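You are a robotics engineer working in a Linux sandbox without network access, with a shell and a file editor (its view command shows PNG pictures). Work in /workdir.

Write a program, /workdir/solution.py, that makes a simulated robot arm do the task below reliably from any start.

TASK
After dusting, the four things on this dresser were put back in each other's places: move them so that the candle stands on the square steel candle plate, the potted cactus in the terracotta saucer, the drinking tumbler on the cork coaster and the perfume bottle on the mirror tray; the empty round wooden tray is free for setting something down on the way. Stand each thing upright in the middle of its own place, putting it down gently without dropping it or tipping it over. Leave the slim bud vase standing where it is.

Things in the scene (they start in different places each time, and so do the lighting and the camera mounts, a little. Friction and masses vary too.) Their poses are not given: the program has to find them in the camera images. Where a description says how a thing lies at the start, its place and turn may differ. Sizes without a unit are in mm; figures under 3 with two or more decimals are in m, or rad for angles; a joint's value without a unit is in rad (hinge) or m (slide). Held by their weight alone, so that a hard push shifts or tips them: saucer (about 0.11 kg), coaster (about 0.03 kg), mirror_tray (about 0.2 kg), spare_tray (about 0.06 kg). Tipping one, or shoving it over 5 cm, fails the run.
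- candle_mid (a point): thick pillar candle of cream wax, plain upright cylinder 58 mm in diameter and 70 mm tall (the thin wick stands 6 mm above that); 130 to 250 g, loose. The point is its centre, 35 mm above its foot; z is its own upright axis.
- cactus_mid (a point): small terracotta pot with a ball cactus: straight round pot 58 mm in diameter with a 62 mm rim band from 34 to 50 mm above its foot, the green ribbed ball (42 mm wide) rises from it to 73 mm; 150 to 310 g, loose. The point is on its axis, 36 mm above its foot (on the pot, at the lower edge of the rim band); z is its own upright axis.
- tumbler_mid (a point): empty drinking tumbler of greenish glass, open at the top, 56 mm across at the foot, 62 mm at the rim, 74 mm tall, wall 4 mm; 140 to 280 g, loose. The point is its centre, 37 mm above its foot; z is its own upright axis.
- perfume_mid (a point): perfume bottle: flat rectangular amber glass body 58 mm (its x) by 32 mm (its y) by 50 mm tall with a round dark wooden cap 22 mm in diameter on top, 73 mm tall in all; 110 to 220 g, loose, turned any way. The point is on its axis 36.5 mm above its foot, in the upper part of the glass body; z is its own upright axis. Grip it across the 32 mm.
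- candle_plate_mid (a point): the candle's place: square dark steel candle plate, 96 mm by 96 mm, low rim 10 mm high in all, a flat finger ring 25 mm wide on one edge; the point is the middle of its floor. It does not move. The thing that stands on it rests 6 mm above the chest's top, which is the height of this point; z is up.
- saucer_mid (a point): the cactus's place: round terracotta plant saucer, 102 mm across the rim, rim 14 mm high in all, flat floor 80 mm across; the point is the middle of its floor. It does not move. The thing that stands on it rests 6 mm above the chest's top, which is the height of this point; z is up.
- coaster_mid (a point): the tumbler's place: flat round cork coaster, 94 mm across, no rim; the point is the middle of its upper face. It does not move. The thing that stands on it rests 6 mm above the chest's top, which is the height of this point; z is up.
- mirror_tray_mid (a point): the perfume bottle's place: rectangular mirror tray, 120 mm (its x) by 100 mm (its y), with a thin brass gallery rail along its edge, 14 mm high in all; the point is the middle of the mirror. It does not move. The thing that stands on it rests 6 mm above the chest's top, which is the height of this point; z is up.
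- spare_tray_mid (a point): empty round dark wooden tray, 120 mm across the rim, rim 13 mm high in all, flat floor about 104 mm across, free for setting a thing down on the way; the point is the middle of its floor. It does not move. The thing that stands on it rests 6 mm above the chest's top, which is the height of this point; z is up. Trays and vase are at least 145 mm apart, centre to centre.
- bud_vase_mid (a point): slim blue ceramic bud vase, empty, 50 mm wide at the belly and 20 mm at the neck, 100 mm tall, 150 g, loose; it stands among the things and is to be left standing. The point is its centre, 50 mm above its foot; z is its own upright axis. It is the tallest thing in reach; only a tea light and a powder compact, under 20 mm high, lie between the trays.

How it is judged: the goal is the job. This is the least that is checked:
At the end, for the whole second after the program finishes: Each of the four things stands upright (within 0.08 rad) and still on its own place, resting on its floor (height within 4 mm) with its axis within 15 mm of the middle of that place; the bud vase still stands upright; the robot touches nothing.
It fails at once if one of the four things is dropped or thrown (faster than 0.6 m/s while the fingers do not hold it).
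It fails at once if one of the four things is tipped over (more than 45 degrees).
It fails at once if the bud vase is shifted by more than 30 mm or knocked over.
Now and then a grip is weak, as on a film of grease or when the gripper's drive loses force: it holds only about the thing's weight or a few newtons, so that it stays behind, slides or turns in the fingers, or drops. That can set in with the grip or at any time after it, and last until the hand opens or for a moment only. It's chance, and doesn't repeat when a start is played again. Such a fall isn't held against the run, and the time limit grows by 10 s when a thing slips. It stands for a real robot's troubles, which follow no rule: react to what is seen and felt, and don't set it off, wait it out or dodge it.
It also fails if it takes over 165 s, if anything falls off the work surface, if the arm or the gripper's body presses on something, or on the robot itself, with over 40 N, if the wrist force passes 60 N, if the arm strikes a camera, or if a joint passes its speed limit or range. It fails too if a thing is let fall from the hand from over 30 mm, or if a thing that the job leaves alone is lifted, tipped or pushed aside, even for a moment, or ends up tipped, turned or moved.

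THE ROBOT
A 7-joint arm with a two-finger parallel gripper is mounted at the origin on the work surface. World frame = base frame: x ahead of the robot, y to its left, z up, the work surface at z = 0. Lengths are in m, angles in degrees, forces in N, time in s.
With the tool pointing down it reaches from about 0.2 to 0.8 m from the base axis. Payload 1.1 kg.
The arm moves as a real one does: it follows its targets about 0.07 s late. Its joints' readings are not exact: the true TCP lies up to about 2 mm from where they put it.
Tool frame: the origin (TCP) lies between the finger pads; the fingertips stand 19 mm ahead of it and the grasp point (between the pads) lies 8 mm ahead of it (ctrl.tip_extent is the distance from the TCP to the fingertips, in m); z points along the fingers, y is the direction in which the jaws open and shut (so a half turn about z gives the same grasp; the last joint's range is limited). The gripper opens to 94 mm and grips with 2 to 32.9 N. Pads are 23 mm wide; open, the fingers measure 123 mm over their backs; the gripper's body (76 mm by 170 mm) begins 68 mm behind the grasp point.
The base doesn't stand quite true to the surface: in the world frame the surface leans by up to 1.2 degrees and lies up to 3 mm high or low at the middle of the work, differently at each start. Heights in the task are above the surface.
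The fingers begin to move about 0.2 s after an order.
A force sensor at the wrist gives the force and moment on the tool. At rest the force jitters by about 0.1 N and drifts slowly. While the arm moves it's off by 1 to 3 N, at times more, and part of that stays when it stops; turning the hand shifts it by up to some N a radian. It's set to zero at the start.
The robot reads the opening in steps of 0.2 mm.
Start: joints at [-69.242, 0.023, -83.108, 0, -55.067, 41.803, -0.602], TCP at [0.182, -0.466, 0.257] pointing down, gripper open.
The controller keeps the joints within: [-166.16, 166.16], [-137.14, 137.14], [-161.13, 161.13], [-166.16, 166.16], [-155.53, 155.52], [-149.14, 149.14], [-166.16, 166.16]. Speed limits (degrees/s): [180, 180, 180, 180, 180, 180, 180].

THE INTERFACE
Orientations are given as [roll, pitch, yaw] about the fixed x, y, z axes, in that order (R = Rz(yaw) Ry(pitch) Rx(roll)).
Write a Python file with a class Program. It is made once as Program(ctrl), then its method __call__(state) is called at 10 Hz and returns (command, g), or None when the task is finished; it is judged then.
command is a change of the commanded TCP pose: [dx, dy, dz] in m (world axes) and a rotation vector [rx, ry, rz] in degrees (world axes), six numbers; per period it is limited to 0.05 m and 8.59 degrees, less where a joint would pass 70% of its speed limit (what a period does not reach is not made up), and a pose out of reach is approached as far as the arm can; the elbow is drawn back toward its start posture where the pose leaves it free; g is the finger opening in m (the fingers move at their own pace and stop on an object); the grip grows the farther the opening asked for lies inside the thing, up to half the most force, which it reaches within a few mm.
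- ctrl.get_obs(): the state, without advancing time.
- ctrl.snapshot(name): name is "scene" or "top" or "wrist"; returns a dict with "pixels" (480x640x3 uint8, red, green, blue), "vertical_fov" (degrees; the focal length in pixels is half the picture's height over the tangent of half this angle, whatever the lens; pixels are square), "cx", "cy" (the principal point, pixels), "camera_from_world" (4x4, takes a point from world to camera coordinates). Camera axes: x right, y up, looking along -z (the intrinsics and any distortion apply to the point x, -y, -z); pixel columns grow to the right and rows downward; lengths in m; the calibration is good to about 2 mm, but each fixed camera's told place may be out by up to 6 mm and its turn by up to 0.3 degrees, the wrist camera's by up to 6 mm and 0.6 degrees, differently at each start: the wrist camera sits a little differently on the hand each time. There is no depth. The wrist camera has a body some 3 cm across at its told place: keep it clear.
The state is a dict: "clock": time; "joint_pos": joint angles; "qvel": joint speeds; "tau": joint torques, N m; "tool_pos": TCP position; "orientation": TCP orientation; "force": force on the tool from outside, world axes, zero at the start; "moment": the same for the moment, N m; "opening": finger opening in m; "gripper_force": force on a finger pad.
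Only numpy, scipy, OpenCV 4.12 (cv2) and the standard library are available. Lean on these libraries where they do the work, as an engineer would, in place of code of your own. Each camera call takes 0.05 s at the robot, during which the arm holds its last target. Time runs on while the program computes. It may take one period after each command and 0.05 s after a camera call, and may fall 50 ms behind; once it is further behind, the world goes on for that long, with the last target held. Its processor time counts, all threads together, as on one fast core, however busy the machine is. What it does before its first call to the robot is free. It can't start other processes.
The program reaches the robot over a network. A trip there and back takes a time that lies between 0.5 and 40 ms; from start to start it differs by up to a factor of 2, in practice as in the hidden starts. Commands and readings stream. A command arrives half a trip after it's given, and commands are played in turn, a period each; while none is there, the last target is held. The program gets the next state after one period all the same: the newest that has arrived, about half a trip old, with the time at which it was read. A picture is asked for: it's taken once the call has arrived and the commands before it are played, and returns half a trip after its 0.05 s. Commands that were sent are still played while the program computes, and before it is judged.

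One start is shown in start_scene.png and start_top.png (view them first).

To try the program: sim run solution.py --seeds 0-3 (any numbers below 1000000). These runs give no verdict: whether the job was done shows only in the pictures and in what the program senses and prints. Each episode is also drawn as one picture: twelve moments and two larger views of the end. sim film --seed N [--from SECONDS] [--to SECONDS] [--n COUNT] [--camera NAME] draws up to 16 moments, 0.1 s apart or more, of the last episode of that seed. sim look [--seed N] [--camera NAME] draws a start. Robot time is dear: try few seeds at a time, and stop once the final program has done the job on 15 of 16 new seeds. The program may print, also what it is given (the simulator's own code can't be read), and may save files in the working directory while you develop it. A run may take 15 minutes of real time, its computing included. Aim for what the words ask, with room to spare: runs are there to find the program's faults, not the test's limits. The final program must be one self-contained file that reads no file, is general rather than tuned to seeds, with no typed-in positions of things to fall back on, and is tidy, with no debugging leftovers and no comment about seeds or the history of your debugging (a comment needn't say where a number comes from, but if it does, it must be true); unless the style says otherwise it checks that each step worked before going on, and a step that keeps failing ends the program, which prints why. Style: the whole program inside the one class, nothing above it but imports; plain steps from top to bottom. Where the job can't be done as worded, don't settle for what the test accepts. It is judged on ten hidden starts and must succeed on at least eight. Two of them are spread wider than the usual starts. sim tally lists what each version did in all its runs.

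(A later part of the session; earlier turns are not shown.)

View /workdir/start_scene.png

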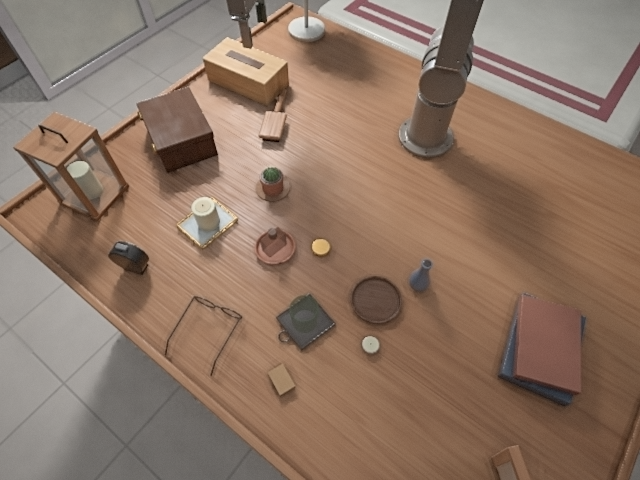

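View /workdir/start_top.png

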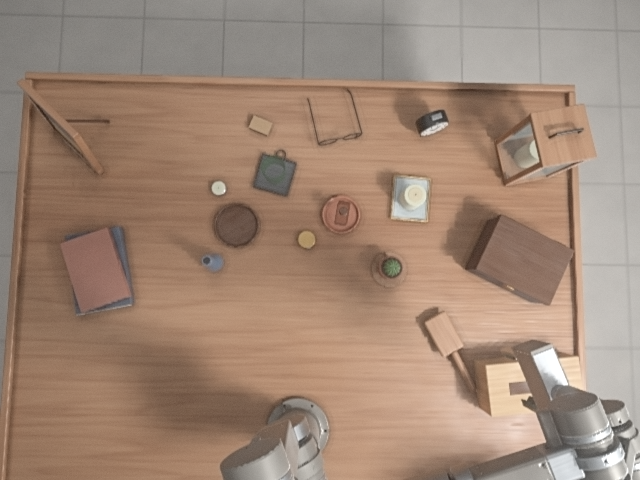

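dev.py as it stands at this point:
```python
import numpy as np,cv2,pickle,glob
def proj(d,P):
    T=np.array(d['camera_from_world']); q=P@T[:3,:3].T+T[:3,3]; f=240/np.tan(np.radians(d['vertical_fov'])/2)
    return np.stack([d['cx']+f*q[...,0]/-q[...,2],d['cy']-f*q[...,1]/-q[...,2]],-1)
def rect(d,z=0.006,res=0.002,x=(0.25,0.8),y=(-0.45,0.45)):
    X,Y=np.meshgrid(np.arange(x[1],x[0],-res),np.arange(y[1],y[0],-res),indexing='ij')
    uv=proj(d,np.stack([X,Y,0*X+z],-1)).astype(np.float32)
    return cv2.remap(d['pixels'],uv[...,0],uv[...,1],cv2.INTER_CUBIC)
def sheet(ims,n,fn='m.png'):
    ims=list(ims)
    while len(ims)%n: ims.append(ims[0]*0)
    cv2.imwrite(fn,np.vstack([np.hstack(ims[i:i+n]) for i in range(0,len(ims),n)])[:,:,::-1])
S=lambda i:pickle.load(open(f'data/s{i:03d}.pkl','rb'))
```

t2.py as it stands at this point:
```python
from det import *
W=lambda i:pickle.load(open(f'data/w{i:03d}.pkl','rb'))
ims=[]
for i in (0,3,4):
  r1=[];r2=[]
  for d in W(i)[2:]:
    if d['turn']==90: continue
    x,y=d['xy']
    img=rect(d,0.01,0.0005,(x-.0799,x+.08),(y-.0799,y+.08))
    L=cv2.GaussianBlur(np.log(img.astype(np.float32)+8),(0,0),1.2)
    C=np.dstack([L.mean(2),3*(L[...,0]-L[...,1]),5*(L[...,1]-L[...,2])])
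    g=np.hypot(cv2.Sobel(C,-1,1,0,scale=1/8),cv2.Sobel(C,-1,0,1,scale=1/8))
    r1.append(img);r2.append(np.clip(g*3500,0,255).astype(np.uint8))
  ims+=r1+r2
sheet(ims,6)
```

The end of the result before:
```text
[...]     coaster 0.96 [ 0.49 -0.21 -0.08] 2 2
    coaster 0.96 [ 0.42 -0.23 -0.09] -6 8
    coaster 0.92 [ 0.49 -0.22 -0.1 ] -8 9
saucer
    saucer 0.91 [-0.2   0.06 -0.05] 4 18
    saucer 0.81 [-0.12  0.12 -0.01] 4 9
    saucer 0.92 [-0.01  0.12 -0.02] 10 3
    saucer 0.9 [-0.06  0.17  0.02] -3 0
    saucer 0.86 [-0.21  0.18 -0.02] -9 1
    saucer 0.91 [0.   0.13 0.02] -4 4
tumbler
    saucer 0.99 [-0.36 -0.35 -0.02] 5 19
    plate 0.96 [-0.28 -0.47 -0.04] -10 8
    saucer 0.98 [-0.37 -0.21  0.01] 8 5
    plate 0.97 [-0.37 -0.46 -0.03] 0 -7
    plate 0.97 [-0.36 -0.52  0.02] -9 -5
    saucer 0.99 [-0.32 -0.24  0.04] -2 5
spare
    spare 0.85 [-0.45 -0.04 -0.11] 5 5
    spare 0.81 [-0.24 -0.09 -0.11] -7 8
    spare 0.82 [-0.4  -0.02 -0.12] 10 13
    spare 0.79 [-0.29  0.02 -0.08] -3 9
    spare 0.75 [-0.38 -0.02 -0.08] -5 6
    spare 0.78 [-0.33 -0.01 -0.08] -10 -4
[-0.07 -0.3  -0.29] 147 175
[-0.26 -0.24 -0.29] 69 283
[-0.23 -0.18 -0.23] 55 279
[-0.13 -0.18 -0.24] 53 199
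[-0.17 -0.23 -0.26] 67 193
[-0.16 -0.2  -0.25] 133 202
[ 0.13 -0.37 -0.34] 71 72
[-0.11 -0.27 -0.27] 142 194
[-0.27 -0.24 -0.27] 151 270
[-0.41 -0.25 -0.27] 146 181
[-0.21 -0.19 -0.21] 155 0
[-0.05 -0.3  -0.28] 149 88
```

```bash
cd /workdir; cat > solution.py <<'E'
import itertools

import cv2
import numpy as np
from scipy.optimize import least_squares, linear_sum_assignment
from scipy.spatial.transform import Rotation


class Program:
    """Puts four things on a dresser back on their own trays.

    Positions are in the surface frame: the world frame, leaned and lifted so that the
    dresser's top is z = 0. Lengths are in m. A heading is the direction, in degrees,
    from the fingers to the wrist camera; the jaws open across it.
    """

    HOME = {"candle": "plate", "cactus": "saucer", "tumbler": "coaster", "perfume": "mirror"}
    TRAYS = ("mirror", "plate", "spare", "saucer", "coaster")

    # Outline from above (length, width or None if round, height over the dresser), a band inside
    # it (from, to), and that band's colour against the wood (log of brightness, R/G, G/B).
    LOOKS = {
        "mirror": (0.120, 0.100, 0.014, (0.005, 0.015), (0.30, -0.26, -0.19)),
        "plate": (0.096, 0.096, 0.010, (0.002, 0.012), (-0.40, -0.26, -0.22)),
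        "spare": (0.120, None, 0.013, (0.002, 0.012), (-0.35, -0.02, -0.08)),
        "saucer": (0.102, None, 0.014, (0.002, 0.012), (-0.12, 0.13, -0.01)),
        "coaster": (0.094, None, 0.006, (0.002, 0.012), (0.12, -0.06, -0.01)),
        "vase": (0.050, None, 0.030, (0.005, 0.025), (-0.20, -0.32, -0.32)),
        "candle": (0.058, None, 0.076, (0.002, 0.029), (0.45, -0.23, -0.10)),
        "cactus": (0.062, None, 0.056, (0.013, 0.031), (-0.14, -0.49, 0.14)),
        "tumbler": (0.062, None, 0.080, (0.001, 0.005), (-0.33, -0.36, 0.00)),
        "perfume": (0.058, 0.032, 0.056, (0.001, 0.005), (-0.41, 0.10, -0.03)),
    }
    COLOUR_SPREAD = (0.30, 0.14, 0.12)

    # Width between the pads, and height of the grasp point over the thing's foot.
    GRIPS = {"candle": (0.058, 0.042), "cactus": (0.062, 0.038),
             "tumbler": (0.060, 0.044), "perfume": (0.032, 0.036)}

    WORK_MIDDLE, WORK_HALF = np.array([0.53, 0.0]), np.array([0.32, 0.52])
    OPEN = 0.094
    GRASP_AHEAD = 0.008     # grasp point ahead of the TCP
    CAMERA_AHEAD = 0.072    # wrist camera beside the TCP
    FLOOR = 0.006           # tray floors
    TRAVEL_Z = 0.150        # TCP height at which the empty fingers clear the vase
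    CARRY_Z = 0.032         # foot height that clears the rims, the tea light and the compact
    HIGH_CARRY_Z = 0.120    # foot height that clears the vase
    CENTRED = 0.007
    TRIES = 4

    def __init__(self, ctrl):
        self.ctrl = ctrl
        self.state = None
        self.steps = self.job()
        self.surface = np.eye(4)    # surface frame to world frame
        self.mount = np.eye(4)      # told wrist camera frame to true one
        self.at = {}                # name -> xy
        self.yaw = {}               # name -> direction of its long side
        self.jaws = self.OPEN

    def __call__(self, state):
        self.state = state
        try:
            return next(self.steps, None)
        except RuntimeError as reason:
            print(f"Stopped at {state['clock']:.1f} s: {reason}")
            return None

    # ---------------------------------------------------------------- the job

    def job(self):
        self.sync()
        self.find_trays()
        views = yield from self.survey()
        self.calibrate(views)
        self.identify_things(views)

        waiting = list(self.HOME)
        while waiting:
            thing, tray = self.next_move(waiting)
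            yield from self.transfer(thing, tray)
            if tray == self.HOME[thing]:
                waiting.remove(thing)
        print(f"All four things are in their places at {self.state['clock']:.1f} s.")

    def find_trays(self):
        """Rough places of the trays and the vase, from the top camera."""
        view = self.picture("top")
        for name in self.TRAYS + ("vase",):
            self.at[name], _, score = self.find(view, name, self.WORK_MIDDLE, self.WORK_HALF,
                                                step=0.003, avoid=list(self.at.values()))
            if score < 0.35:
                raise RuntimeError(f"the {name} is not to be seen from above")
        self.map_clutter(view)

    def survey(self):
        """A wrist picture straight down on each tray, and two with the hand turned."""
        yield from self.move([0.33, -0.30, 0.24], -42, settle=0)
        views = {}
        for i, tray in enumerate(sorted(self.TRAYS, key=lambda name: self.at[name][1])):
            if i == 2:
                for turn in (-70, 70):
                    views[turn] = yield from self.look(self.at[tray] + (turn / 2800, 0), turn)
            views[tray] = yield from self.look(self.at[tray])
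        return views

    def identify_things(self, views):
        """Measure each tray closely, and decide which thing stands on which."""
        for tray in self.TRAYS:
            self.at[tray], _, score = self.find(views[tray], tray, self.at[tray], 0.030)
            if score < 0.45:
                raise RuntimeError(f"the {tray} tray is not where the top camera saw it")
        things, trays = list(self.HOME), list(self.HOME.values())
        fits = [[self.find(views[tray], thing, self.at[tray], 0.022) for tray in trays]
                for thing in things]
        scores = [[fit[2] for fit in row] for row in fits]
        for i, j in zip(*linear_sum_assignment(scores, maximize=True)):
            self.at[things[i]], self.yaw[things[i]], score = fits[i][j]
            if score < 0.5:
                raise RuntimeError(f"the {things[i]} is on none of the trays")
            print(f"The {things[i]} stands on the {trays[j]} tray.")

    def next_move(self, waiting):
        """A thing whose own tray is free, or else the one nearest to the spare tray."""
        for thing in waiting:
            tray = self.HOME[thing]
            if all(self.apart(other, tray) > 0.08 for other in self.HOME if other != thing):
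                return thing, tray
        return min(waiting, key=lambda thing: self.apart(thing, "spare")), "spare"

    def transfer(self, thing, tray):
        for _ in range(self.TRIES):
            held = yield from self.pick(thing)
            if held:
                held = yield from self.carry(thing, tray)
            if held:
                yield from self.set_down(thing)
            yield from self.release(thing)
            yield from self.find_again(thing, tray)
            error = self.apart(thing, tray)
            print(f"{self.state['clock']:.1f} s: the {thing} is {error * 1000:.0f} mm "
                  f"from the middle of the {tray} tray.")
            if error < self.CENTRED:
                return
        raise RuntimeError(f"the {thing} could not be put on the {tray} tray")

    # ---------------------------------------------------------------- handling

    def pick(self, thing):
        width, _ = self.GRIPS[thing]
        xy = self.at[thing]
        heading = self.bearing(xy)
        if thing == "perfume":
            heading += (self.yaw[thing] - heading + 90) % 180 - 90
        self.jaws = min(self.OPEN, width + 0.036)
        yield from self.move([*xy, self.TRAVEL_Z - 0.02], heading, settle=2)
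        yield from self.move([*xy, self.tcp_height(thing, self.FLOOR)], speed=0.15, settle=2)
        self.jaws = width - 0.012
        for _ in range(20):
            yield from self.wait(1)
            if self.state["gripper_force"] > 8:
                break
        yield from self.wait(2)
        self.note("gripped", thing)
        if abs(self.state["opening"] - width) > 0.005:
            return False
        yield from self.move([*xy, self.tcp_height(thing, self.CARRY_Z)], speed=0.05, settle=3)
        self.note("lifted", thing)
        return abs(self.state["opening"] - width) < 0.005

    def carry(self, thing, tray):
        width, _ = self.GRIPS[thing]
        route, clear = self.plan_route(thing, self.at[tray])
        z = self.tcp_height(thing, self.CARRY_Z if clear else self.HIGH_CARRY_Z)
        if not clear:
            yield from self.move([*route[0], z], speed=0.1, settle=0)
        path = np.c_[route, np.full(len(route), z)]
        lost = yield from self.follow(path, self.bearing(route[-1]), 0.15, 3,
                                      lambda: abs(self.state["opening"] - width) > 0.005)
        self.note("carried", thing)
        return not lost

    def set_down(self, thing):
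        xy, floor = self.target[:2], self.tcp_height(thing, self.FLOOR)
        load = self.state["force"][2]

        def touched():
            return self.state["force"][2] - load > 3.5

        for z, speed in ((floor + 0.005, 0.025), (floor - 0.008, 0.008)):
            if (yield from self.follow([self.target, [*xy, z]], self.heading, speed, 0, touched)):
                break
        yield from self.move([*xy, self.tcp()[2]], settle=0)
        self.note("down", thing, self.tcp()[2] - floor)

    def release(self, thing):
        self.at[thing] = self.target[:2]
        self.jaws = min(self.OPEN, self.GRIPS[thing][0] + 0.036)
        for _ in range(20):
            yield from self.wait(1)
            if self.state["opening"] > self.jaws - 0.010:
                break
        yield from self.move([*self.target[:2], self.TRAVEL_Z], speed=0.2, settle=0)

    def find_again(self, thing, tray):
        view = yield from self.look(self.at[thing])
        self.at[thing], self.yaw[thing], score = self.find(view, thing, self.at[thing], 0.06)
        if score < 0.5:
            raise RuntimeError(f"the {thing} is not standing where it was let go")
        if self.apart(thing, tray) < 0.03:
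            xy, _, score = self.find(view, tray, self.at[tray], 0.015)
            if score > 0.5:
                self.at[tray] = xy

    def note(self, *a):
        pass

    def tcp_height(self, thing, foot):
        return foot + self.GRIPS[thing][1] + self.GRASP_AHEAD

    def apart(self, a, b):
        return np.linalg.norm(self.at[a] - self.at[b])

    @staticmethod
    def bearing(xy):
        return np.degrees(np.arctan2(xy[1], xy[0]))

    # ---------------------------------------------------------------- routes

    def map_clutter(self, view):
        """A 5 mm map of what it costs to pass over each spot: least over bare wood."""
        step = 0.005
        colours = self.overhead(view, self.WORK_MIDDLE, self.WORK_HALF, 0.01, step)
        busy = np.hypot(*self.edges(colours, 0.12)) > 0.5
        gap = cv2.distanceTransform(np.uint8(~busy), cv2.DIST_L2, 3) * step
        self.map_cell = lambda xy: np.round((xy - self.WORK_MIDDLE + self.WORK_HALF) / step).astype(np.int32)
        outside = np.ones(busy.shape, np.uint8)
        cv2.fillConvexPoly(outside, cv2.convexHull(self.map_cell(np.array(list(self.at.values())))[:, ::-1].copy()), 0)
        beyond = cv2.distanceTransform(outside, cv2.DIST_L2, 3) * step
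        self.clutter = 1 + np.clip((0.06 - gap) / 0.02, 0, 1) * np.where(beyond > 0.04, 40, 4)

    def plan_route(self, thing, goal):
        """The cheapest of a family of curves to the goal, and whether it clears all tall things."""
        start = self.target[:2]
        line = goal - start
        side = np.array([-line[1], line[0]]) / max(np.linalg.norm(line), 1e-6)
        u = np.linspace(0, 1, 60)[:, None]
        bends = np.array(list(itertools.product(np.linspace(-0.4, 0.4, 33), repeat=2)))
        bulge = bends @ np.hstack([3 * u * (1 - u) ** 2, 3 * u ** 2 * (1 - u)]).T
        routes = start + u * line + bulge[..., None] * side
        tall = np.array([self.at[name] for name in [*self.HOME, "vase"] if name != thing])
        room = np.linalg.norm(routes[:, :, None] - tall, axis=3).min(2)
        reach = np.linalg.norm(routes, axis=2)
        cell = np.clip(self.map_cell(routes), 0, np.array(self.clutter.shape) - 1)
        cost = self.clutter[cell[..., 0], cell[..., 1]] + 3000 * np.maximum(0, 0.115 - room)
        cost += 1e5 * np.maximum(0, abs(reach - 0.52) - 0.25)
        best = (cost[:, 1:] * np.linalg.norm(np.diff(routes, axis=1), axis=2)).sum(1).argmin()
        if room[best].min() < min(0.095, room[best, 0] - 0.002):
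            return start + u * line, False
        return routes[best], True

    # ---------------------------------------------------------------- motion

    def tcp(self):
        return (np.linalg.inv(self.surface) @ [*self.state["tool_pos"], 1])[:3]

    def sync(self):
        """Take the measured pose as the commanded one."""
        self.sent_pos = np.array(self.state["tool_pos"])
        self.sent_turn = Rotation.from_euler("xyz", self.state["orientation"], degrees=True)
        self.target = self.tcp()
        self.heading = self.state["orientation"][2] % 360 - 180

    def command(self, target, heading):
        self.target, self.heading = np.array(target), heading
        pos = (self.surface @ [*target, 1])[:3]
        turn = (Rotation.from_matrix(self.surface[:3, :3])
                * Rotation.from_euler("xyz", [180, 0, heading + 180], degrees=True))
        change = np.r_[pos - self.sent_pos, (turn * self.sent_turn.inv()).as_rotvec(degrees=True)]
        self.sent_pos, self.sent_turn = pos, turn
        return change, self.jaws

    def wait(self, periods):
        for _ in range(periods):
            yield self.command(self.target, self.heading)

    def move(self, goal, heading=None, speed=0.35, settle=3):
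        heading = self.heading if heading is None else heading
        yield from self.follow([self.target, goal], heading, speed, settle)

    def follow(self, path, heading, speed, settle, stop=lambda: False):
        """Run along a path, easing in and out. Returns True if stop() cut it short."""
        path, first = np.array(path), self.heading
        along = np.r_[0, np.cumsum(np.linalg.norm(np.diff(path, axis=0), axis=1) + 1e-9)]
        cruise = max(along[-1] / speed, abs(heading - first) / 75) * 10
        ramp = int(np.clip(max(speed * 20, abs(heading - first) / 10), 1, min(5, cruise + 1)))
        pace = np.convolve(np.ones(int(cruise) + 1), np.ones(ramp))
        for share in np.r_[np.cumsum(pace) / pace.sum(), np.ones(settle)]:
            point = [np.interp(share * along[-1], along, axis) for axis in path.T]
            yield self.command(point, first + share * (heading - first))
            if stop():
                return True
        return False

    # ---------------------------------------------------------------- vision

    def look(self, xy, turn=0):
        """A wrist picture from straight above xy."""
        heading = self.bearing(xy) + turn
        ahead = np.array([np.cos(np.radians(heading)), np.sin(np.radians(heading))])
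        yield from self.move([*(xy - self.CAMERA_AHEAD * ahead), self.TRAVEL_Z], heading)
        return self.picture("wrist")

    def picture(self, camera):
        view = dict(self.ctrl.snapshot(camera), camera=camera)
        red, green, blue = cv2.split(np.log(view["pixels"].astype(np.float32) + 8))
        view["colours"] = cv2.merge([(red + green + blue) / 3, red - green, green - blue])
        wood = view["colours"][:220:4, ::4] if camera == "wrist" else view["colours"][130:350:4, 130:510:4]
        view["colours"] -= np.median(wood, axis=(0, 1))
        return view

    def homography(self, view, z):
        """From xy at height z to pixels."""
        focal = view["pixels"].shape[0] / 2 / np.tan(np.radians(view["vertical_fov"]) / 2)
        lens = np.array([[focal, 0, -view["cx"]], [0, -focal, -view["cy"]], [0, 0, -1]])
        pose = view["camera_from_world"] @ self.surface
        if view["camera"] == "wrist":
            pose = self.mount @ pose
        return lens @ pose[:3] @ np.array([[1, 0, 0], [0, 1, 0], [0, 0, z], [0, 0, 1]])

    def overhead(self, view, centre, half, z, step, image=None):
        """The picture as a map of the plane at height z: rows along x, columns along y."""
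        corner = centre - half
        rows, columns = np.round(2 * half / step * np.ones(2)).astype(int) + 1
        grid = np.array([[0, step, corner[0]], [step, 0, corner[1]], [0, 0, 1]])
        return cv2.warpPerspective(view["colours"] if image is None else image,
                                   self.homography(view, z) @ grid, (columns, rows),
                                   flags=cv2.INTER_LINEAR | cv2.WARP_INVERSE_MAP)

    @staticmethod
    def edges(colours, faint):
        """Edge strength, from 0 to 1, times the cosine and sine of twice the edge's normal."""
        smooth = cv2.GaussianBlur(colours, (0, 0), 0.7) * np.float32([1, 3, 3])
        gx, gy = (cv2.Sobel(smooth, -1, *order, scale=1 / 8) for order in ((0, 1), (1, 0)))
        xx, yy, xy = (cv2.transform(p, np.ones((1, 3))) for p in (gx * gx, gy * gy, gx * gy))
        total = xx + yy + faint ** 2
        return (xx - yy) / total, 2 * xy / total

    def find(self, view, name, centre, half, step=0.001, avoid=()):
        """Best match of a thing's outline and colour near centre: xy, yaw and a score up to 1."""
        length, width, z, band, colour = self.LOOKS[name]
        pad = int(np.hypot(length, width or 0) / 2 / step) + 2
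        colours = self.overhead(view, centre, half + pad * step, z, step)
        cosines, sines = self.edges(colours, 0.04)
        unlike = (colours - np.float32(colour)) / np.float32(self.COLOUR_SPREAD)
        alike = np.exp(-0.5 * cv2.transform(unlike ** 2, np.ones((1, 3))))
        x, y = np.mgrid[-pad:pad + 1, -pad:pad + 1] * step

        def match(image, kernel):
            return cv2.matchTemplate(image, np.float32(kernel), cv2.TM_CCORR)

        def fit(yaw):
            if width is None:
                depth, normal = length / 2 - np.hypot(x, y), np.arctan2(y, x)
            else:
                a = np.radians(yaw)
                to_end = length / 2 - abs(x * np.cos(a) + y * np.sin(a))
                to_side = width / 2 - abs(y * np.cos(a) - x * np.sin(a))
                depth, normal = np.minimum(to_end, to_side), a + np.pi / 2 * (to_side < to_end)
            line = np.maximum(0, 1 - abs(depth) / step)
            inside = (depth > band[0]) & (depth < band[1])
            outline = match(cosines, line * np.cos(2 * normal)) + match(sines, line * np.sin(2 * normal))
            score = 0.65 * outline / line.sum() + 0.35 * match(alike, inside) / inside.sum()
            for taken in avoid:
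                cell = np.round((taken - centre + half) / step).astype(int)
                cv2.circle(score, cell[::-1], int(0.11 / step), 0, -1)
            cell = np.unravel_index(score.argmax(), score.shape)
            return centre - half + np.array(cell) * step, yaw, float(score.max())

        def best(yaws):
            return max(map(fit, yaws), key=lambda found: found[2])

        if width is None:
            return fit(0)
        rough = best(range(0, 90 if width == length else 180, 6))[1]
        return best(rough + np.arange(-3, 4, 1.5))

    def calibrate(self, views):
        """Find the wrist camera's mounting error and the surface's lean and height, such that
        the wood grain coincides wherever two wrist pictures overlap."""
        views, step = list(views.values()), 0.001
        corner = self.WORK_MIDDLE - self.WORK_HALF
        spread = np.array([0.003] * 3 + [0.006] * 3 + [0.002, 0.012, 0.012])

        def adopt(guess):
            shift, turn, (height, *lean) = np.split(guess * spread, 3)
            self.mount[:3, :3], self.mount[:3, 3] = Rotation.from_rotvec(turn).as_matrix(), shift
            self.surface[:3, :3] = Rotation.from_rotvec([*lean, 0]).as_matrix()
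            self.surface[2, 3] = height - self.surface[2, :2] @ self.WORK_MIDDLE

        def project(matrix, points):
            return cv2.perspectiveTransform(points[None], matrix)[0]

        def misfit(guess):
            adopt(guess)
            back = [np.linalg.inv(self.homography(view, 0)) for view in views]
            # The grain runs along y, so matches are less exact that way.
            gaps = [(project(back[a], p) - project(back[b], q)) / (0.0005, 0.0015) for a, b, p, q in matches]
            return np.r_[np.concatenate(gaps).ravel(), guess]

        above_hand = np.zeros(views[0]["pixels"].shape[:2], np.uint8)
        above_hand[12:220, 12:-12] = 1
        guess = np.zeros(9)
        for levels in (2, 0):
            grains, bare, matches = [], [], []
            for view in views:
                grey = view["colours"][..., 0]
                grain = cv2.GaussianBlur(grey, (0, 0), 0.8) - cv2.GaussianBlur(grey, (0, 0), 5)
                grain = np.uint8(128 + 120 * np.tanh(20 * grain))
                grains.append(self.overhead(view, self.WORK_MIDDLE, self.WORK_HALF, 0, step, grain))
                bare.append(self.overhead(view, self.WORK_MIDDLE, self.WORK_HALF, 0, step, above_hand))
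                for xy in self.at.values():
                    cv2.circle(bare[-1], ((xy - corner) / step).astype(int)[::-1], 80, 0, -1)
            for a, b in itertools.combinations(range(len(views)), 2):
                p = np.float32(np.argwhere(bare[a][::12, ::12] & bare[b][::12, ::12])[:, ::-1] * 12)
                if len(p) < 8:
                    continue
                q, ok, _ = cv2.calcOpticalFlowPyrLK(grains[a], grains[b], p, None,
                                                    winSize=(25, 25), maxLevel=levels)
                ok = (ok.ravel() > 0) & (np.linalg.norm(q - p, axis=1) < 20)
                if ok.any():
                    matches.append((a, b, *(project(self.homography(views[i], 0), corner + cells[ok, ::-1] * step)
                                            for i, cells in ((a, p), (b, q)))))
            if not matches:
                raise RuntimeError("the wrist pictures have no wood grain in common")
            solution = least_squares(misfit, guess, loss="cauchy", max_nfev=20)
            guess = solution.x
            adopt(guess)
        if np.median(abs(solution.fun[:-9:2])) > 1.5:
            raise RuntimeError("the wrist camera could not be calibrated")
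E
cat > t5.py <<'E'
from dev import *
import time
from solution import Program
np.set_printoptions(precision=3,suppress=True,linewidth=170)
class C:
    def snapshot(s,n): return s.d
ims=[]
for i in range(24):
    c=C();c.d=S(i)['top'];p=Program(c);t=time.process_time();v=p.picture('top');o=[]
    for name in p.TRAYS+('vase',):
        xy,_,sc=p.find(v,name,p.WORK_MIDDLE,p.WORK_HALF,step=.003,avoid=list(p.at.values()));p.at[name]=xy
        s2=p.find(v,name,p.WORK_MIDDLE,p.WORK_HALF,step=.003,avoid=list(p.at.values()))[2]
        o.append(f'{name} {sc:.2f}/{s2:.2f}')
    p.map_clutter(v)
    print(i,*o,p.at['vase'],round(time.process_time()-t,2))
    im=p.overhead(v,p.WORK_MIDDLE,p.WORK_HALF,0.01,.005,v['pixels']);im[...,2]=np.clip(np.log(p.clutter)*70,0,255);ims.append(cv2.resize(im[::-1,::-1],None,fx=2,fy=2))
sheet(ims,4)
for i in range(6):
    L=pickle.load(open(f'data/w{i:03d}.pkl','rb'));c=C();p=Program(c);c.d=L[0];p.find_trays();V={}
    for d in L[2:]:
        c.d=d;V[d['turn'] or d['tray']]=p.picture('wrist')
    t=time.process_time();p.calibrate(V);t1=time.process_time()
    print(p.mount[:3,3]*1e3,(np.linalg.inv(p.surface)@[*L[0]['touch'],1])[2]-.025,[p.find(V[k],'spare',p.at['spare'],.03)[0] for k in (-90,90,'spare')])
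    t2=time.process_time();p.identify_things(V);print(t1-t,time.process_time()-t2)
    print([round(p.find(V[t],t,p.at[t],.03)[2],2) for t in p.TRAYS])
    print(np.array([[p.find(V[t],n,p.at[t],.022)[2] for t in p.HOME.values()] for n in p.HOME]))
E
python3 t5.py
```

View /workdir/m.png

```text
0 mirror 0.87/0.41 plate 0.81/0.35 spare 0.80/0.57 saucer 0.70/0.43 coaster 0.67/0.50 vase 0.80/0.50 [0.432 0.014] 0.39
1 mirror 0.86/0.45 plate 0.80/0.40 spare 0.83/0.52 saucer 0.74/0.47 coaster 0.74/0.48 vase 0.78/0.49 [0.438 0.26 ] 0.4
2 mirror 0.86/0.43 plate 0.78/0.39 spare 0.82/0.56 saucer 0.77/0.49 coaster 0.82/0.49 vase 0.60/0.48 [ 0.633 -0.259] 0.42
3 mirror 0.82/0.44 plate 0.76/0.36 spare 0.81/0.47 saucer 0.77/0.48 coaster 0.61/0.52 vase 0.71/0.43 [0.612 0.002] 0.39
4 mirror 0.82/0.42 plate 0.74/0.36 spare 0.80/0.56 saucer 0.81/0.47 coaster 0.60/0.52 vase 0.49/0.47 [ 0.558 -0.145] 0.39
5 mirror 0.80/0.39 plate 0.68/0.31 spare 0.79/0.58 saucer 0.72/0.57 coaster 0.76/0.49 vase 0.77/0.49 [ 0.654 -0.04 ] 0.36
6 mirror 0.87/0.39 plate 0.73/0.34 spare 0.84/0.53 saucer 0.77/0.43 coaster 0.62/0.48 vase 0.61/0.47 [ 0.666 -0.043] 0.42
7 mirror 0.81/0.39 plate 0.77/0.34 spare 0.77/0.58 saucer 0.79/0.51 coaster 0.77/0.51 vase 0.72/0.52 [0.621 0.278] 0.41
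8 mirror 0.80/0.47 plate 0.72/0.35 spare 0.80/0.54 saucer 0.76/0.51 coaster 0.68/0.48 vase 0.69/0.49 [ 0.633 -0.031] 0.45
9 mirror 0.85/0.40 plate 0.79/0.32 spare 0.83/0.57 saucer 0.76/0.47 coaster 0.77/0.48 vase 0.69/0.48 [ 0.453 -0.235] 0.41
10 mirror 0.85/0.41 plate 0.76/0.39 spare 0.83/0.51 saucer 0.76/0.45 coaster 0.66/0.48 vase 0.66/0.49 [ 0.465 -0.052] 0.43
11 mirror 0.82/0.43 plate 0.83/0.36 spare 0.82/0.49 saucer 0.78/0.46 coaster 0.67/0.49 vase 0.72/0.51 [0.636 0.251] 0.44
12 mirror 0.86/0.39 plate 0.83/0.38 spare 0.85/0.54 saucer 0.67/0.50 coaster 0.81/0.49 vase 0.70/0.48 [0.621 0.269] 0.46
13 mirror 0.80/0.41 plate 0.70/0.30 spare 0.73/0.54 saucer 0.76/0.50 coaster 0.81/0.48 vase 0.69/0.50 [ 0.444 -0.229] 0.39
14 mirror 0.82/0.43 plate 0.76/0.34 spare 0.83/0.51 saucer 0.82/0.56 coaster 0.83/0.49 vase 0.80/0.52 [ 0.447 -0.031] 0.43
15 mirror 0.82/0.41 plate 0.74/0.32 spare 0.81/0.48 saucer 0.80/0.50 coaster 0.70/0.49 vase 0.69/0.51 [0.669 0.014] 0.43
16 mirror 0.87/0.41 plate 0.77/0.32 spare 0.74/0.50 saucer 0.73/0.49 coaster 0.75/0.48 vase 0.76/0.54 [ 0.423 -0.22 ] 0.43
17 mirror 0.78/0.38 plate 0.71/0.36 spare 0.75/0.54 saucer 0.83/0.48 coaster 0.66/0.49 vase 0.73/0.54 [0.423 0.026] 0.42
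18 mirror 0.81/0.40 plate 0.81/0.33 spare 0.83/0.57 saucer 0.81/0.50 coaster 0.63/0.47 vase 0.77/0.50 [ 0.435 -0.001] 0.44
19 mirror 0.86/0.40 plate 0.77/0.38 spare 0.82/0.47 saucer 0.68/0.51 coaster 0.77/0.47 vase 0.72/0.52 [0.672 0.272] 0.43
20 mirror 0.83/0.42 plate 0.78/0.37 spare 0.83/0.52 saucer 0.78/0.51 coaster 0.67/0.46 vase 0.57/0.50 [ 0.462 -0.238] 0.46
21 mirror 0.83/0.41 plate 0.71/0.33 spare 0.79/0.52 saucer 0.76/0.47 coaster 0.69/0.48 vase 0.53/0.51 [ 0.522 -0.088] 0.45
22 mirror 0.83/0.50 plate 0.71/0.35 spare 0.82/0.52 saucer 0.75/0.52 coaster 0.70/0.48 vase 0.76/0.56 [0.426 0.239] 0.45
23 mirror 0.82/0.39 plate 0.78/0.35 spare 0.85/0.51 saucer 0.82/0.48 coaster 0.69/0.50 vase 0.75/0.52 [ 0.579 -0.016] 0.43
[ 3.263 -2.889  0.048] -0.001014898330669138 [array([0.44 , 0.263]), array([0.44 , 0.262]), array([0.44 , 0.263])]
The candle stands on the mirror tray.
The cactus stands on the coaster tray.
The tumbler stands on the saucer tray.
The perfume stands on the plate tray.
0.3665934239999995 0.7282719400000008
[0.83, 0.83, 0.73, 0.69, 0.7]
[[0.34  0.626 0.443 0.857]
 [0.363 0.606 0.688 0.543]
 [0.297 0.905 0.469 0.412]
 [0.786 0.3   0.341 0.251]]
[-4.206 -2.895  0.656] -0.0010414602473195478 [array([ 0.511, -0.323]), array([ 0.511, -0.323]), array([ 0.511, -0.323])]
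The candle stands on the mirror tray.
The cactus stands on the coaster tray.
The tumbler stands on the plate tray.
The perfume stands on the saucer tray.
0.31358660599999943 0.6661010059999999
[0.81, 0.79, 0.68, 0.77, 0.79]
[[0.596 0.366 0.458 0.82 ]
 [0.571 0.333 0.77  0.519]
 [0.842 0.416 0.458 0.347]
 [0.278 0.721 0.308 0.258]]
[ 0.203 -5.303 -0.754] 0.0011478777153739253 [array([ 0.642, -0.117]), array([ 0.642, -0.117]), array([ 0.642, -0.118])]
The candle stands on the coaster tray.
The cactus stands on the mirror tray.
The tumbler stands on the saucer tray.
The perfume stands on the plate tray.
0.41788124400000015 0.6959159570000004
[0.83, 0.76, 0.75, 0.78, 0.77]
[[0.302 0.614 0.936 0.624]
 [0.312 0.6   0.622 0.862]
 [0.291 0.793 0.407 0.434]
 [0.856 0.363 0.255 0.291]]
[0.426 0.134 2.084] -0.0016457647354918455 [array([0.469, 0.123]), array([0.47 , 0.121]), array([0.469, 0.122])]
The candle stands on the coaster tray.
The cactus stands on the mirror tray.
The tumbler stands on the plate tray.
The perfume stands on the saucer tray.
0.23247675900000075 0.639612016000001
[0.84, 0.82, 0.7, 0.75, 0.66]
[[0.583 0.41  0.934 0.604]
 [0.554 0.398 0.623 0.851]
 [0.865 0.494 0.392 0.444]
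 [0.268 0.718 0.257 0.305]]
[ 0.201  1.593 -0.595] 0.004742153525607369 [array([0.538, 0.347]), array([0.537, 0.347]), array([0.538, 0.347])]
The candle stands on the coaster tray.
The cactus stands on the mirror tray.
The tumbler stands on the plate tray.
The perfume stands on the saucer tray.
0.4159771269999979 0.7018882899999994
[0.85, 0.84, 0.74, 0.76, 0.66]
[[0.588 0.419 0.94  0.618]
 [0.565 0.414 0.62  0.864]
 [0.808 0.498 0.413 0.497]
 [0.263 0.749 0.235 0.341]]
[1.408 3.244 0.991] -0.000617811382959646 [array([0.447, 0.128]), array([0.448, 0.127]), array([0.447, 0.127])]
The candle stands on the coaster tray.
The cactus stands on the mirror tray.
The tumbler stands on the saucer tray.
The perfume stands on the plate tray.
0.4502825880000003 0.7128666549999991
[0.82, 0.85, 0.7, 0.76, 0.76]
[[0.318 0.618 0.938 0.624]
 [0.317 0.607 0.621 0.863]
 [0.294 0.824 0.385 0.437]
 [0.851 0.322 0.244 0.33 ]]
```

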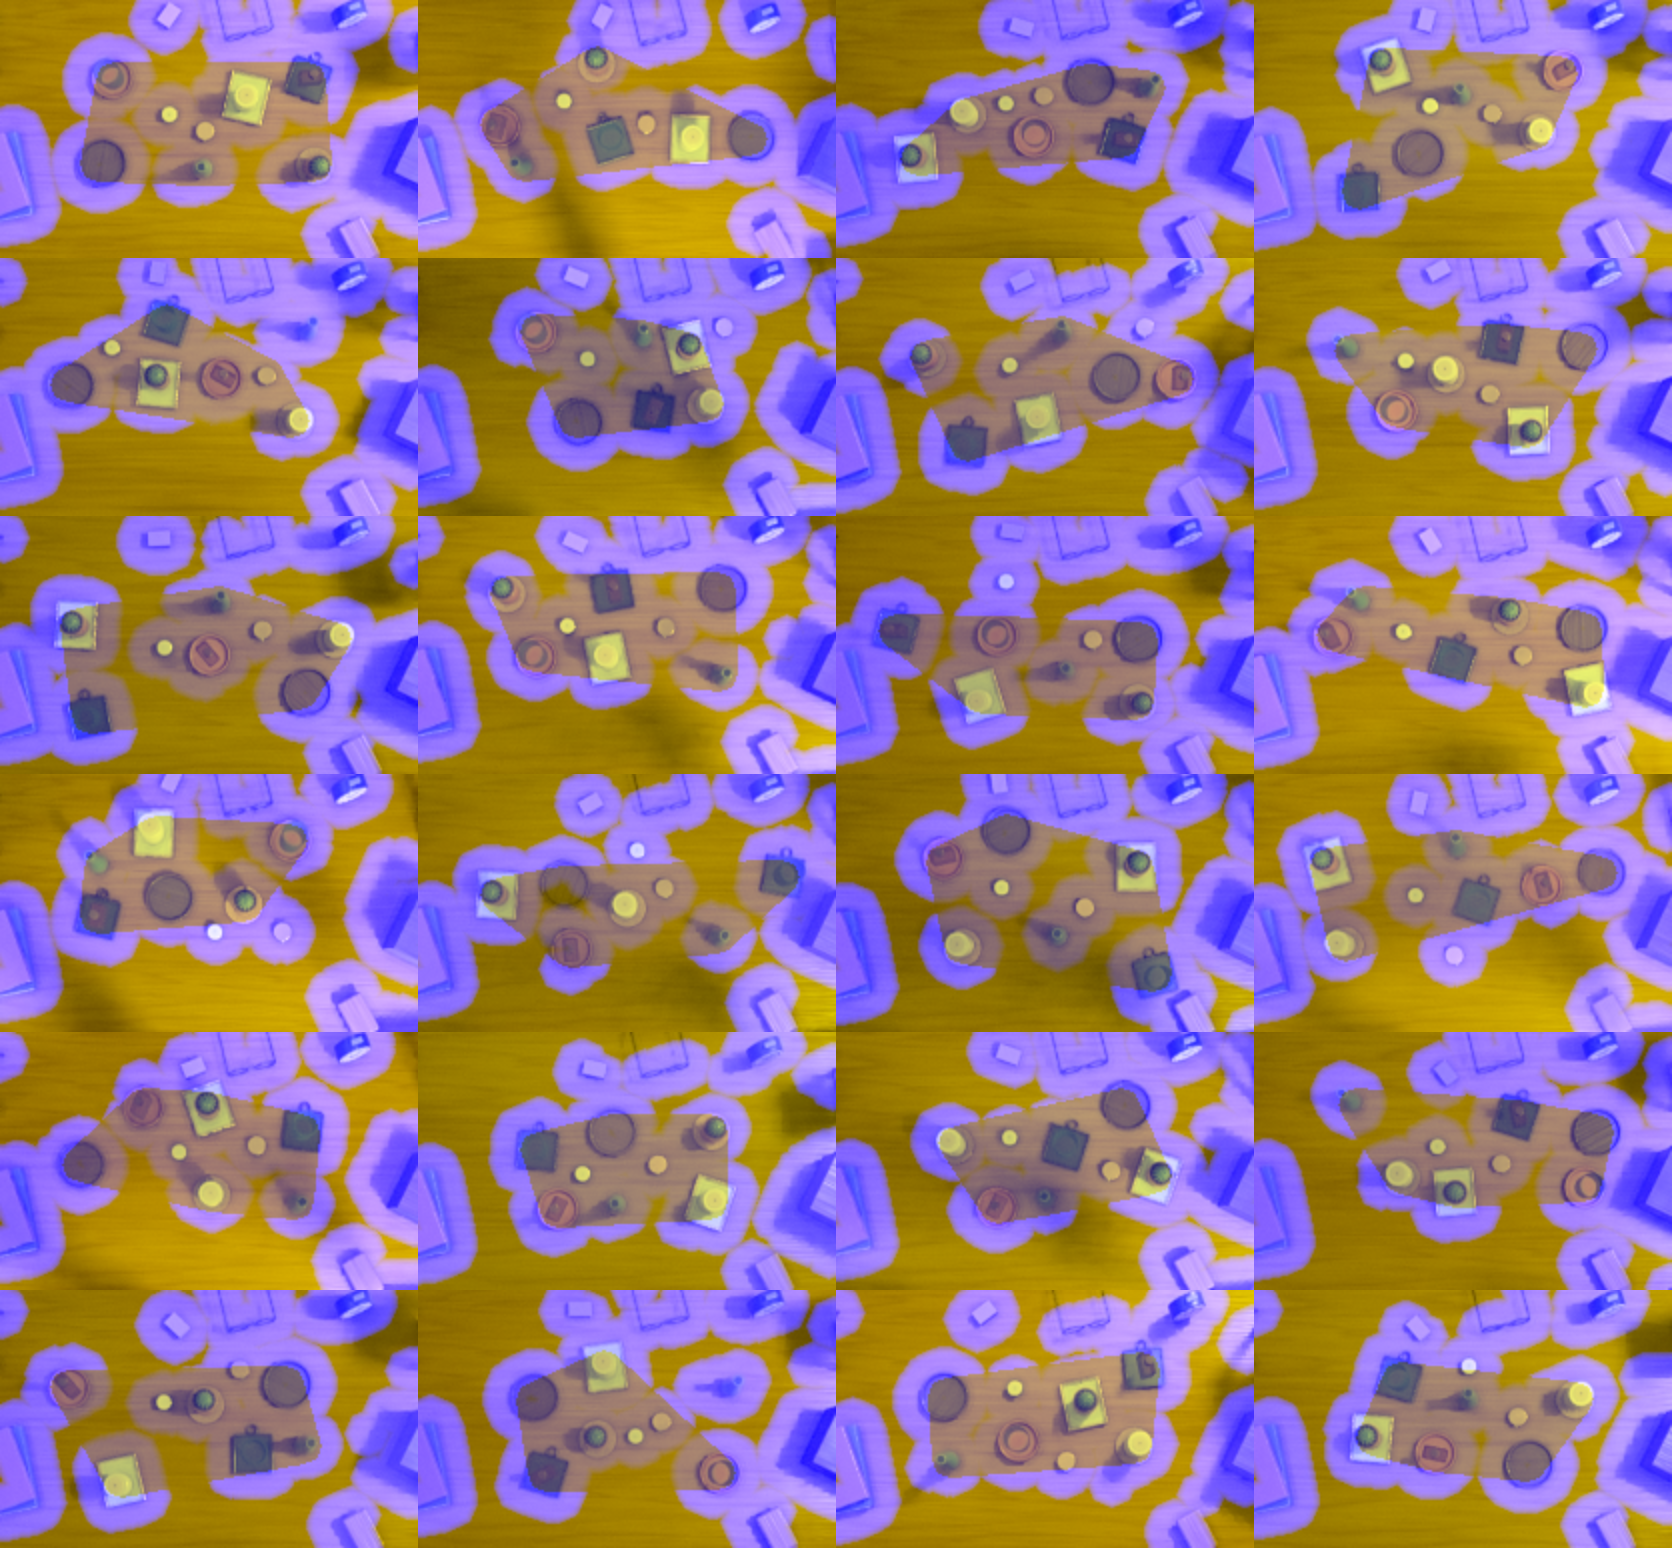

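```bash
cd /workdir; python3 - <<'E'
s=open('solution.py').read()
s=s.replace("score = 0.65 * outline / line.sum() + 0.35 * match(alike, inside) / inside.sum()","score = np.sqrt(np.maximum(0, outline / line.sum() * match(alike, inside) / inside.sum()))")
s=s.replace("(-0.20, -0.32, -0.32)","(-0.18, -0.27, -0.29)").replace("self.edges(colours, 0.04)","self.edges(colours, 0.03)")
open('solution.py','w').write(s)
E
python3 t5.py | grep -v stands
```

```text
0 mirror 0.86/0.25 plate 0.81/0.33 spare 0.81/0.59 saucer 0.68/0.45 coaster 0.71/0.54 vase 0.79/0.52 [0.432 0.014] 0.39
1 mirror 0.85/0.34 plate 0.78/0.33 spare 0.84/0.55 saucer 0.77/0.49 coaster 0.78/0.51 vase 0.78/0.51 [0.438 0.26 ] 0.39
2 mirror 0.84/0.31 plate 0.75/0.32 spare 0.82/0.55 saucer 0.78/0.48 coaster 0.81/0.51 vase 0.65/0.50 [ 0.633 -0.259] 0.41
3 mirror 0.80/0.25 plate 0.73/0.30 spare 0.83/0.47 saucer 0.78/0.50 coaster 0.66/0.58 vase 0.74/0.50 [0.612 0.002] 0.36
4 mirror 0.80/0.25 plate 0.70/0.33 spare 0.82/0.56 saucer 0.82/0.48 coaster 0.64/0.58 vase 0.53/0.49 [ 0.669 -0.247] 0.41
5 mirror 0.78/0.23 plate 0.57/0.31 spare 0.80/0.57 saucer 0.74/0.51 coaster 0.75/0.51 vase 0.76/0.53 [ 0.654 -0.04 ] 0.4
6 mirror 0.87/0.28 plate 0.69/0.31 spare 0.85/0.51 saucer 0.78/0.48 coaster 0.64/0.51 vase 0.64/0.52 [ 0.666 -0.043] 0.45
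7 mirror 0.78/0.22 plate 0.75/0.31 spare 0.77/0.54 saucer 0.81/0.49 coaster 0.79/0.52 vase 0.72/0.51 [0.621 0.278] 0.43
8 mirror 0.77/0.23 plate 0.66/0.32 spare 0.79/0.51 saucer 0.79/0.50 coaster 0.67/0.52 vase 0.73/0.51 [ 0.633 -0.031] 0.44
9 mirror 0.85/0.25 plate 0.78/0.32 spare 0.83/0.58 saucer 0.79/0.50 coaster 0.79/0.50 vase 0.73/0.48 [ 0.453 -0.235] 0.39
10 mirror 0.84/0.26 plate 0.74/0.32 spare 0.83/0.53 saucer 0.79/0.47 coaster 0.72/0.51 vase 0.68/0.52 [ 0.468 -0.055] 0.42
11 mirror 0.81/0.28 plate 0.83/0.32 spare 0.81/0.53 saucer 0.81/0.48 coaster 0.71/0.54 vase 0.70/0.50 [0.636 0.251] 0.4
12 mirror 0.86/0.27 plate 0.83/0.32 spare 0.87/0.58 saucer 0.68/0.49 coaster 0.81/0.54 vase 0.64/0.50 [0.621 0.269] 0.42
13 mirror 0.78/0.28 plate 0.65/0.29 spare 0.79/0.59 saucer 0.80/0.49 coaster 0.83/0.52 vase 0.73/0.48 [ 0.444 -0.229] 0.43
14 mirror 0.78/0.31 plate 0.73/0.32 spare 0.86/0.50 saucer 0.84/0.54 coaster 0.85/0.53 vase 0.83/0.46 [ 0.447 -0.034] 0.45
15 mirror 0.80/0.25 plate 0.70/0.28 spare 0.81/0.52 saucer 0.84/0.51 coaster 0.75/0.52 vase 0.76/0.46 [0.666 0.014] 0.41
16 mirror 0.87/0.27 plate 0.76/0.33 spare 0.72/0.55 saucer 0.76/0.48 coaster 0.80/0.51 vase 0.77/0.52 [ 0.423 -0.223] 0.4
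17 mirror 0.75/0.29 plate 0.67/0.28 spare 0.79/0.54 saucer 0.85/0.51 coaster 0.72/0.54 vase 0.75/0.45 [0.423 0.026] 0.39
18 mirror 0.79/0.23 plate 0.79/0.31 spare 0.83/0.60 saucer 0.81/0.52 coaster 0.65/0.51 vase 0.76/0.47 [ 0.435 -0.001] 0.42
19 mirror 0.85/0.25 plate 0.75/0.32 spare 0.81/0.47 saucer 0.69/0.50 coaster 0.78/0.51 vase 0.77/0.47 [0.672 0.272] 0.38
20 mirror 0.81/0.26 plate 0.75/0.32 spare 0.83/0.56 saucer 0.81/0.54 coaster 0.71/0.51 vase 0.59/0.49 [ 0.462 -0.238] 0.41
21 mirror 0.83/0.30 plate 0.65/0.30 spare 0.79/0.54 saucer 0.78/0.51 coaster 0.74/0.49 vase 0.56/0.44 [ 0.609 -0.259] 0.4
22 mirror 0.80/0.44 plate 0.67/0.31 spare 0.83/0.53 saucer 0.78/0.48 coaster 0.71/0.50 vase 0.78/0.52 [0.426 0.239] 0.44
23 mirror 0.79/0.28 plate 0.77/0.31 spare 0.86/0.58 saucer 0.84/0.50 coaster 0.70/0.55 vase 0.78/0.49 [ 0.579 -0.016] 0.42
[ 3.269 -2.892  0.051] -0.0010137692991748562 [array([0.44 , 0.263]), array([0.44 , 0.262]), array([0.44 , 0.262])]
0.2885937080000005 0.6894495350000014
[0.8, 0.79, 0.73, 0.64, 0.69]
[[0.091 0.195 0.203 0.903]
 [0.017 0.136 0.687 0.062]
 [0.141 0.873 0.301 0.178]
 [0.743 0.308 0.35  0.123]]
[-4.186 -2.909  0.633] -0.0010166415034331897 [array([ 0.511, -0.323]), array([ 0.512, -0.323]), array([ 0.512, -0.323])]
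0.33587450899999993 0.7190868760000004
[0.81, 0.72, 0.71, 0.8, 0.81]
[[0.211 0.089 0.19  0.88 ]
 [0.15  0.018 0.782 0.087]
 [0.789 0.088 0.297 0.147]
 [0.177 0.766 0.312 0.111]]
[ 0.2   -5.365 -0.791] 0.0011306132784251327 [array([ 0.644, -0.106]), array([ 0.644, -0.106]), array([ 0.642, -0.118])]
0.32015873000000106 0.6700340889999996
[0.8, 0.67, 0.74, 0.73, 0.7]
[[0.081 0.139 0.933 0.252]
 [0.009 0.078 0.048 0.807]
 [0.096 0.676 0.156 0.273]
 [0.848 0.385 0.254 0.24 ]]
[0.424 0.123 2.115] -0.001638118928841168 [array([0.469, 0.123]), array([0.47 , 0.121]), array([0.47 , 0.121])]
0.2604794599999991 0.6861369750000001
[0.83, 0.78, 0.73, 0.74, 0.66]
[[0.165 0.09  0.935 0.304]
 [0.177 0.009 0.055 0.79 ]
 [0.819 0.07  0.14  0.275]
 [0.179 0.688 0.245 0.274]]
[ 0.253  2.033 -1.118] 0.004464831531495721 [array([0.538, 0.347]), array([0.538, 0.363]), array([0.538, 0.347])]
0.431644428000002 0.7049621010000031
[0.84, 0.8, 0.77, 0.76, 0.64]
[[0.153 0.059 0.957 0.304]
 [0.237 0.01  0.075 0.811]
 [0.719 0.071 0.195 0.326]
 [0.183 0.756 0.236 0.263]]
[1.422 3.253 0.922] -0.0006023603520895551 [array([0.448, 0.128]), array([0.448, 0.127]), array([0.447, 0.127])]
0.3437171990000003 0.6856794720000003
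[0.8, 0.84, 0.74, 0.73, 0.69]
[[0.091 0.148 0.948 0.303]
 [0.016 0.112 0.054 0.808]
 [0.161 0.732 0.128 0.249]
 [0.847 0.332 0.248 0.303]]
```

```bash
cd /workdir; cat > t6.py <<'E'
from dev import *
from solution import Program
np.set_printoptions(precision=2,suppress=True,linewidth=190)
class C:
    def snapshot(s,n): return s.d
for i in range(24):
    c=C();c.d=S(i)['top'];p=Program(c);v=p.picture('top');o=[]
    for name in p.TRAYS+('vase',):
        xy,_,sc=p.find(v,name,p.WORK_MIDDLE,p.WORK_HALF,step=.003,avoid=list(p.at.values()));p.at[name]=xy
        x2,_,s2=p.find(v,name,p.WORK_MIDDLE,p.WORK_HALF,step=.003,avoid=list(p.at.values()))
        if name in('coaster','vase','spare'): o.append(f'{name} {sc:.2f}/{s2:.2f} {x2}')
    print(i,*o,p.overhead(v,xy,0.012,0.03,.003).mean((0,1)))
prof={}
import io,contextlib
for i in range(6):
    L=pickle.load(open(f'data/w{i:03d}.pkl','rb'));c=C();p=Program(c);c.d=L[0];p.find_trays();V={}
    for d in L[2:]:
        c.d=d;V[d['turn'] or d['tray']]=p.picture('wrist')
    p.calibrate(V)
    for t in('spare','saucer','coaster'):
        xy=p.find(V[t],t,p.at[t],.03)[0]
        col=p.overhead(V[t],xy,.08,p.LOOKS[t][2],.001);A,B=p.edges(col,.05)
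        x,y=np.mgrid[-80:81,-80:81];n=np.arctan2(y,x);E=A*np.cos(2*n)+B*np.sin(2*n);r=np.hypot(x,y);R=p.LOOKS[t][0]*500
        prof.setdefault(t,[]).append([E[abs(r-R+k)<.5].mean() for k in range(-3,13)])
for t in prof: print(t);print(np.array(prof[t]))
E
python3 t6.py
```

```text
0 spare 0.81/0.59 [0.65 0.25] coaster 0.71/0.54 [ 0.82 -0.08] vase 0.79/0.52 [0.5  0.48] [-0.09 -0.29 -0.28]
1 spare 0.84/0.55 [0.54 0.32] coaster 0.78/0.51 [0.81 0.04] vase 0.78/0.51 [0.49 0.48] [-0.13 -0.3  -0.29]
2 spare 0.82/0.55 [0.5  0.04] coaster 0.81/0.51 [ 0.26 -0.39] vase 0.65/0.50 [ 0.82 -0.37] [-0.25 -0.24 -0.29]
3 spare 0.83/0.47 [ 0.67 -0.24] coaster 0.66/0.58 [ 0.82 -0.08] vase 0.74/0.50 [0.49 0.47] [-0.03 -0.24 -0.26]
4 spare 0.82/0.56 [ 0.55 -0.03] coaster 0.64/0.58 [ 0.8  -0.08] vase 0.53/0.49 [0.49 0.47] [-0.26 -0.18 -0.22]
5 spare 0.80/0.57 [0.67 0.23] coaster 0.75/0.51 [ 0.83 -0.07] vase 0.76/0.53 [0.5  0.48] [-0.01 -0.31 -0.31]
6 spare 0.85/0.51 [ 0.55 -0.33] coaster 0.64/0.51 [ 0.81 -0.09] vase 0.64/0.52 [0.49 0.47] [-0.19 -0.17 -0.23]
7 spare 0.77/0.54 [0.47 0.17] coaster 0.79/0.52 [ 0.59 -0.49] vase 0.72/0.51 [0.49 0.47] [ 0.02 -0.34 -0.32]
8 spare 0.79/0.51 [0.5  0.01] coaster 0.67/0.52 [ 0.81 -0.08] vase 0.73/0.51 [0.5  0.47] [-0.2  -0.23 -0.26]
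9 spare 0.83/0.58 [0.5  0.23] coaster 0.79/0.50 [ 0.82 -0.1 ] vase 0.73/0.48 [0.5  0.47] [-0.17 -0.21 -0.26]
10 spare 0.83/0.53 [0.56 0.12] coaster 0.72/0.51 [ 0.81 -0.08] vase 0.68/0.52 [0.5  0.48] [-0.16 -0.2  -0.25]
11 spare 0.81/0.53 [0.55 0.33] coaster 0.71/0.54 [ 0.81 -0.08] vase 0.70/0.50 [0.48 0.47] [ 0.06 -0.34 -0.35]
12 spare 0.87/0.58 [ 0.69 -0.2 ] coaster 0.81/0.54 [ 0.25 -0.37] vase 0.64/0.50 [0.5  0.48] [ 0.13 -0.37 -0.34]
13 spare 0.79/0.59 [0.41 0.14] coaster 0.83/0.52 [ 0.25 -0.38] vase 0.73/0.48 [0.5  0.48] [-0.13 -0.19 -0.26]
14 spare 0.86/0.50 [0.64 0.26] coaster 0.85/0.53 [ 0.85 -0.06] vase 0.83/0.46 [0.49 0.48] [-0.12 -0.27 -0.27]
15 spare 0.81/0.52 [ 0.57 -0.2 ] coaster 0.75/0.52 [ 0.25 -0.38] vase 0.76/0.46 [0.49 0.48] [-0.05 -0.24 -0.28]
16 spare 0.72/0.55 [0.66 0.16] coaster 0.80/0.51 [ 0.25 -0.38] vase 0.77/0.52 [0.49 0.47] [-0.29 -0.23 -0.26]
17 spare 0.79/0.54 [ 0.68 -0.48] coaster 0.72/0.54 [ 0.8  -0.06] vase 0.75/0.45 [0.49 0.48] [-0.1  -0.2  -0.27]
18 spare 0.83/0.60 [0.41 0.12] coaster 0.65/0.51 [ 0.49 -0.16] vase 0.76/0.47 [0.49 0.48] [-0.41 -0.25 -0.27]
19 spare 0.81/0.47 [ 0.47 -0.3 ] coaster 0.78/0.51 [ 0.82 -0.09] vase 0.77/0.47 [0.5  0.48] [-0.05 -0.29 -0.31]
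20 spare 0.83/0.56 [0.61 0.35] coaster 0.71/0.51 [ 0.82 -0.07] vase 0.59/0.49 [0.49 0.47] [-0.22 -0.17 -0.2 ]
21 spare 0.79/0.54 [ 0.39 -0.23] coaster 0.74/0.49 [ 0.26 -0.39] vase 0.56/0.44 [ 0.82 -0.35] [-0.29 -0.15 -0.22]
22 spare 0.83/0.53 [0.47 0.07] coaster 0.71/0.50 [ 0.82 -0.1 ] vase 0.78/0.52 [0.49 0.47] [-0.09 -0.29 -0.27]
23 spare 0.86/0.58 [ 0.69 -0.48] coaster 0.70/0.55 [ 0.81 -0.08] vase 0.78/0.49 [0.5  0.47] [-0.19 -0.23 -0.27]
spare
[[0.38 0.43 0.56 0.72 0.79 0.74 0.47 0.73 0.84 0.71 0.52 0.56 0.62 0.64 0.56 0.42]
 [0.29 0.31 0.42 0.6  0.75 0.78 0.69 0.61 0.73 0.81 0.42 0.5  0.63 0.55 0.5  0.45]
 [0.39 0.41 0.58 0.75 0.82 0.78 0.59 0.66 0.87 0.78 0.54 0.47 0.6  0.6  0.6  0.5 ]
 [0.44 0.55 0.59 0.62 0.61 0.59 0.54 0.45 0.38 0.34 0.35 0.34 0.35 0.37 0.33 0.32]
 [0.36 0.38 0.51 0.68 0.74 0.68 0.59 0.66 0.83 0.67 0.46 0.49 0.62 0.56 0.53 0.42]
 [0.38 0.44 0.52 0.63 0.67 0.65 0.59 0.59 0.61 0.55 0.47 0.39 0.37 0.37 0.37 0.34]]
saucer
[[0.47 0.54 0.58 0.76 0.86 0.81 0.65 0.71 0.84 0.8  0.55 0.52 0.54 0.51 0.52 0.56]
 [0.5  0.55 0.58 0.71 0.74 0.65 0.65 0.67 0.81 0.73 0.39 0.26 0.44 0.51 0.52 0.42]
 [0.49 0.61 0.69 0.73 0.63 0.7  0.75 0.65 0.58 0.63 0.59 0.65 0.69 0.74 0.74 0.82]
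 [0.55 0.61 0.65 0.76 0.81 0.75 0.77 0.76 0.85 0.86 0.55 0.38 0.62 0.69 0.59 0.48]
 [0.45 0.55 0.66 0.71 0.64 0.64 0.72 0.73 0.68 0.68 0.62 0.55 0.51 0.45 0.56 0.58]
 [0.54 0.62 0.72 0.78 0.76 0.73 0.72 0.71 0.73 0.63 0.66 0.68 0.74 0.82 0.87 0.82]]
coaster
[[0.26 0.33 0.54 0.72 0.54 0.22 0.17 0.21 0.25 0.31 0.35 0.39 0.41 0.45 0.49 0.53]
 [0.38 0.3  0.37 0.76 0.77 0.38 0.14 0.2  0.24 0.26 0.31 0.37 0.43 0.49 0.54 0.62]
 [0.34 0.26 0.57 0.88 0.87 0.59 0.33 0.28 0.25 0.24 0.21 0.19 0.21 0.2  0.22 0.26]
 [0.41 0.22 0.33 0.68 0.7  0.44 0.28 0.3  0.34 0.31 0.29 0.25 0.25 0.29 0.3  0.33]
 [0.33 0.23 0.5  0.7  0.53 0.3  0.27 0.31 0.34 0.33 0.3  0.29 0.3  0.31 0.35 0.43]
 [0.37 0.39 0.65 0.87 0.85 0.55 0.32 0.22 0.18 0.17 0.17 0.16 0.16 0.16 0.18 0.23]]
```

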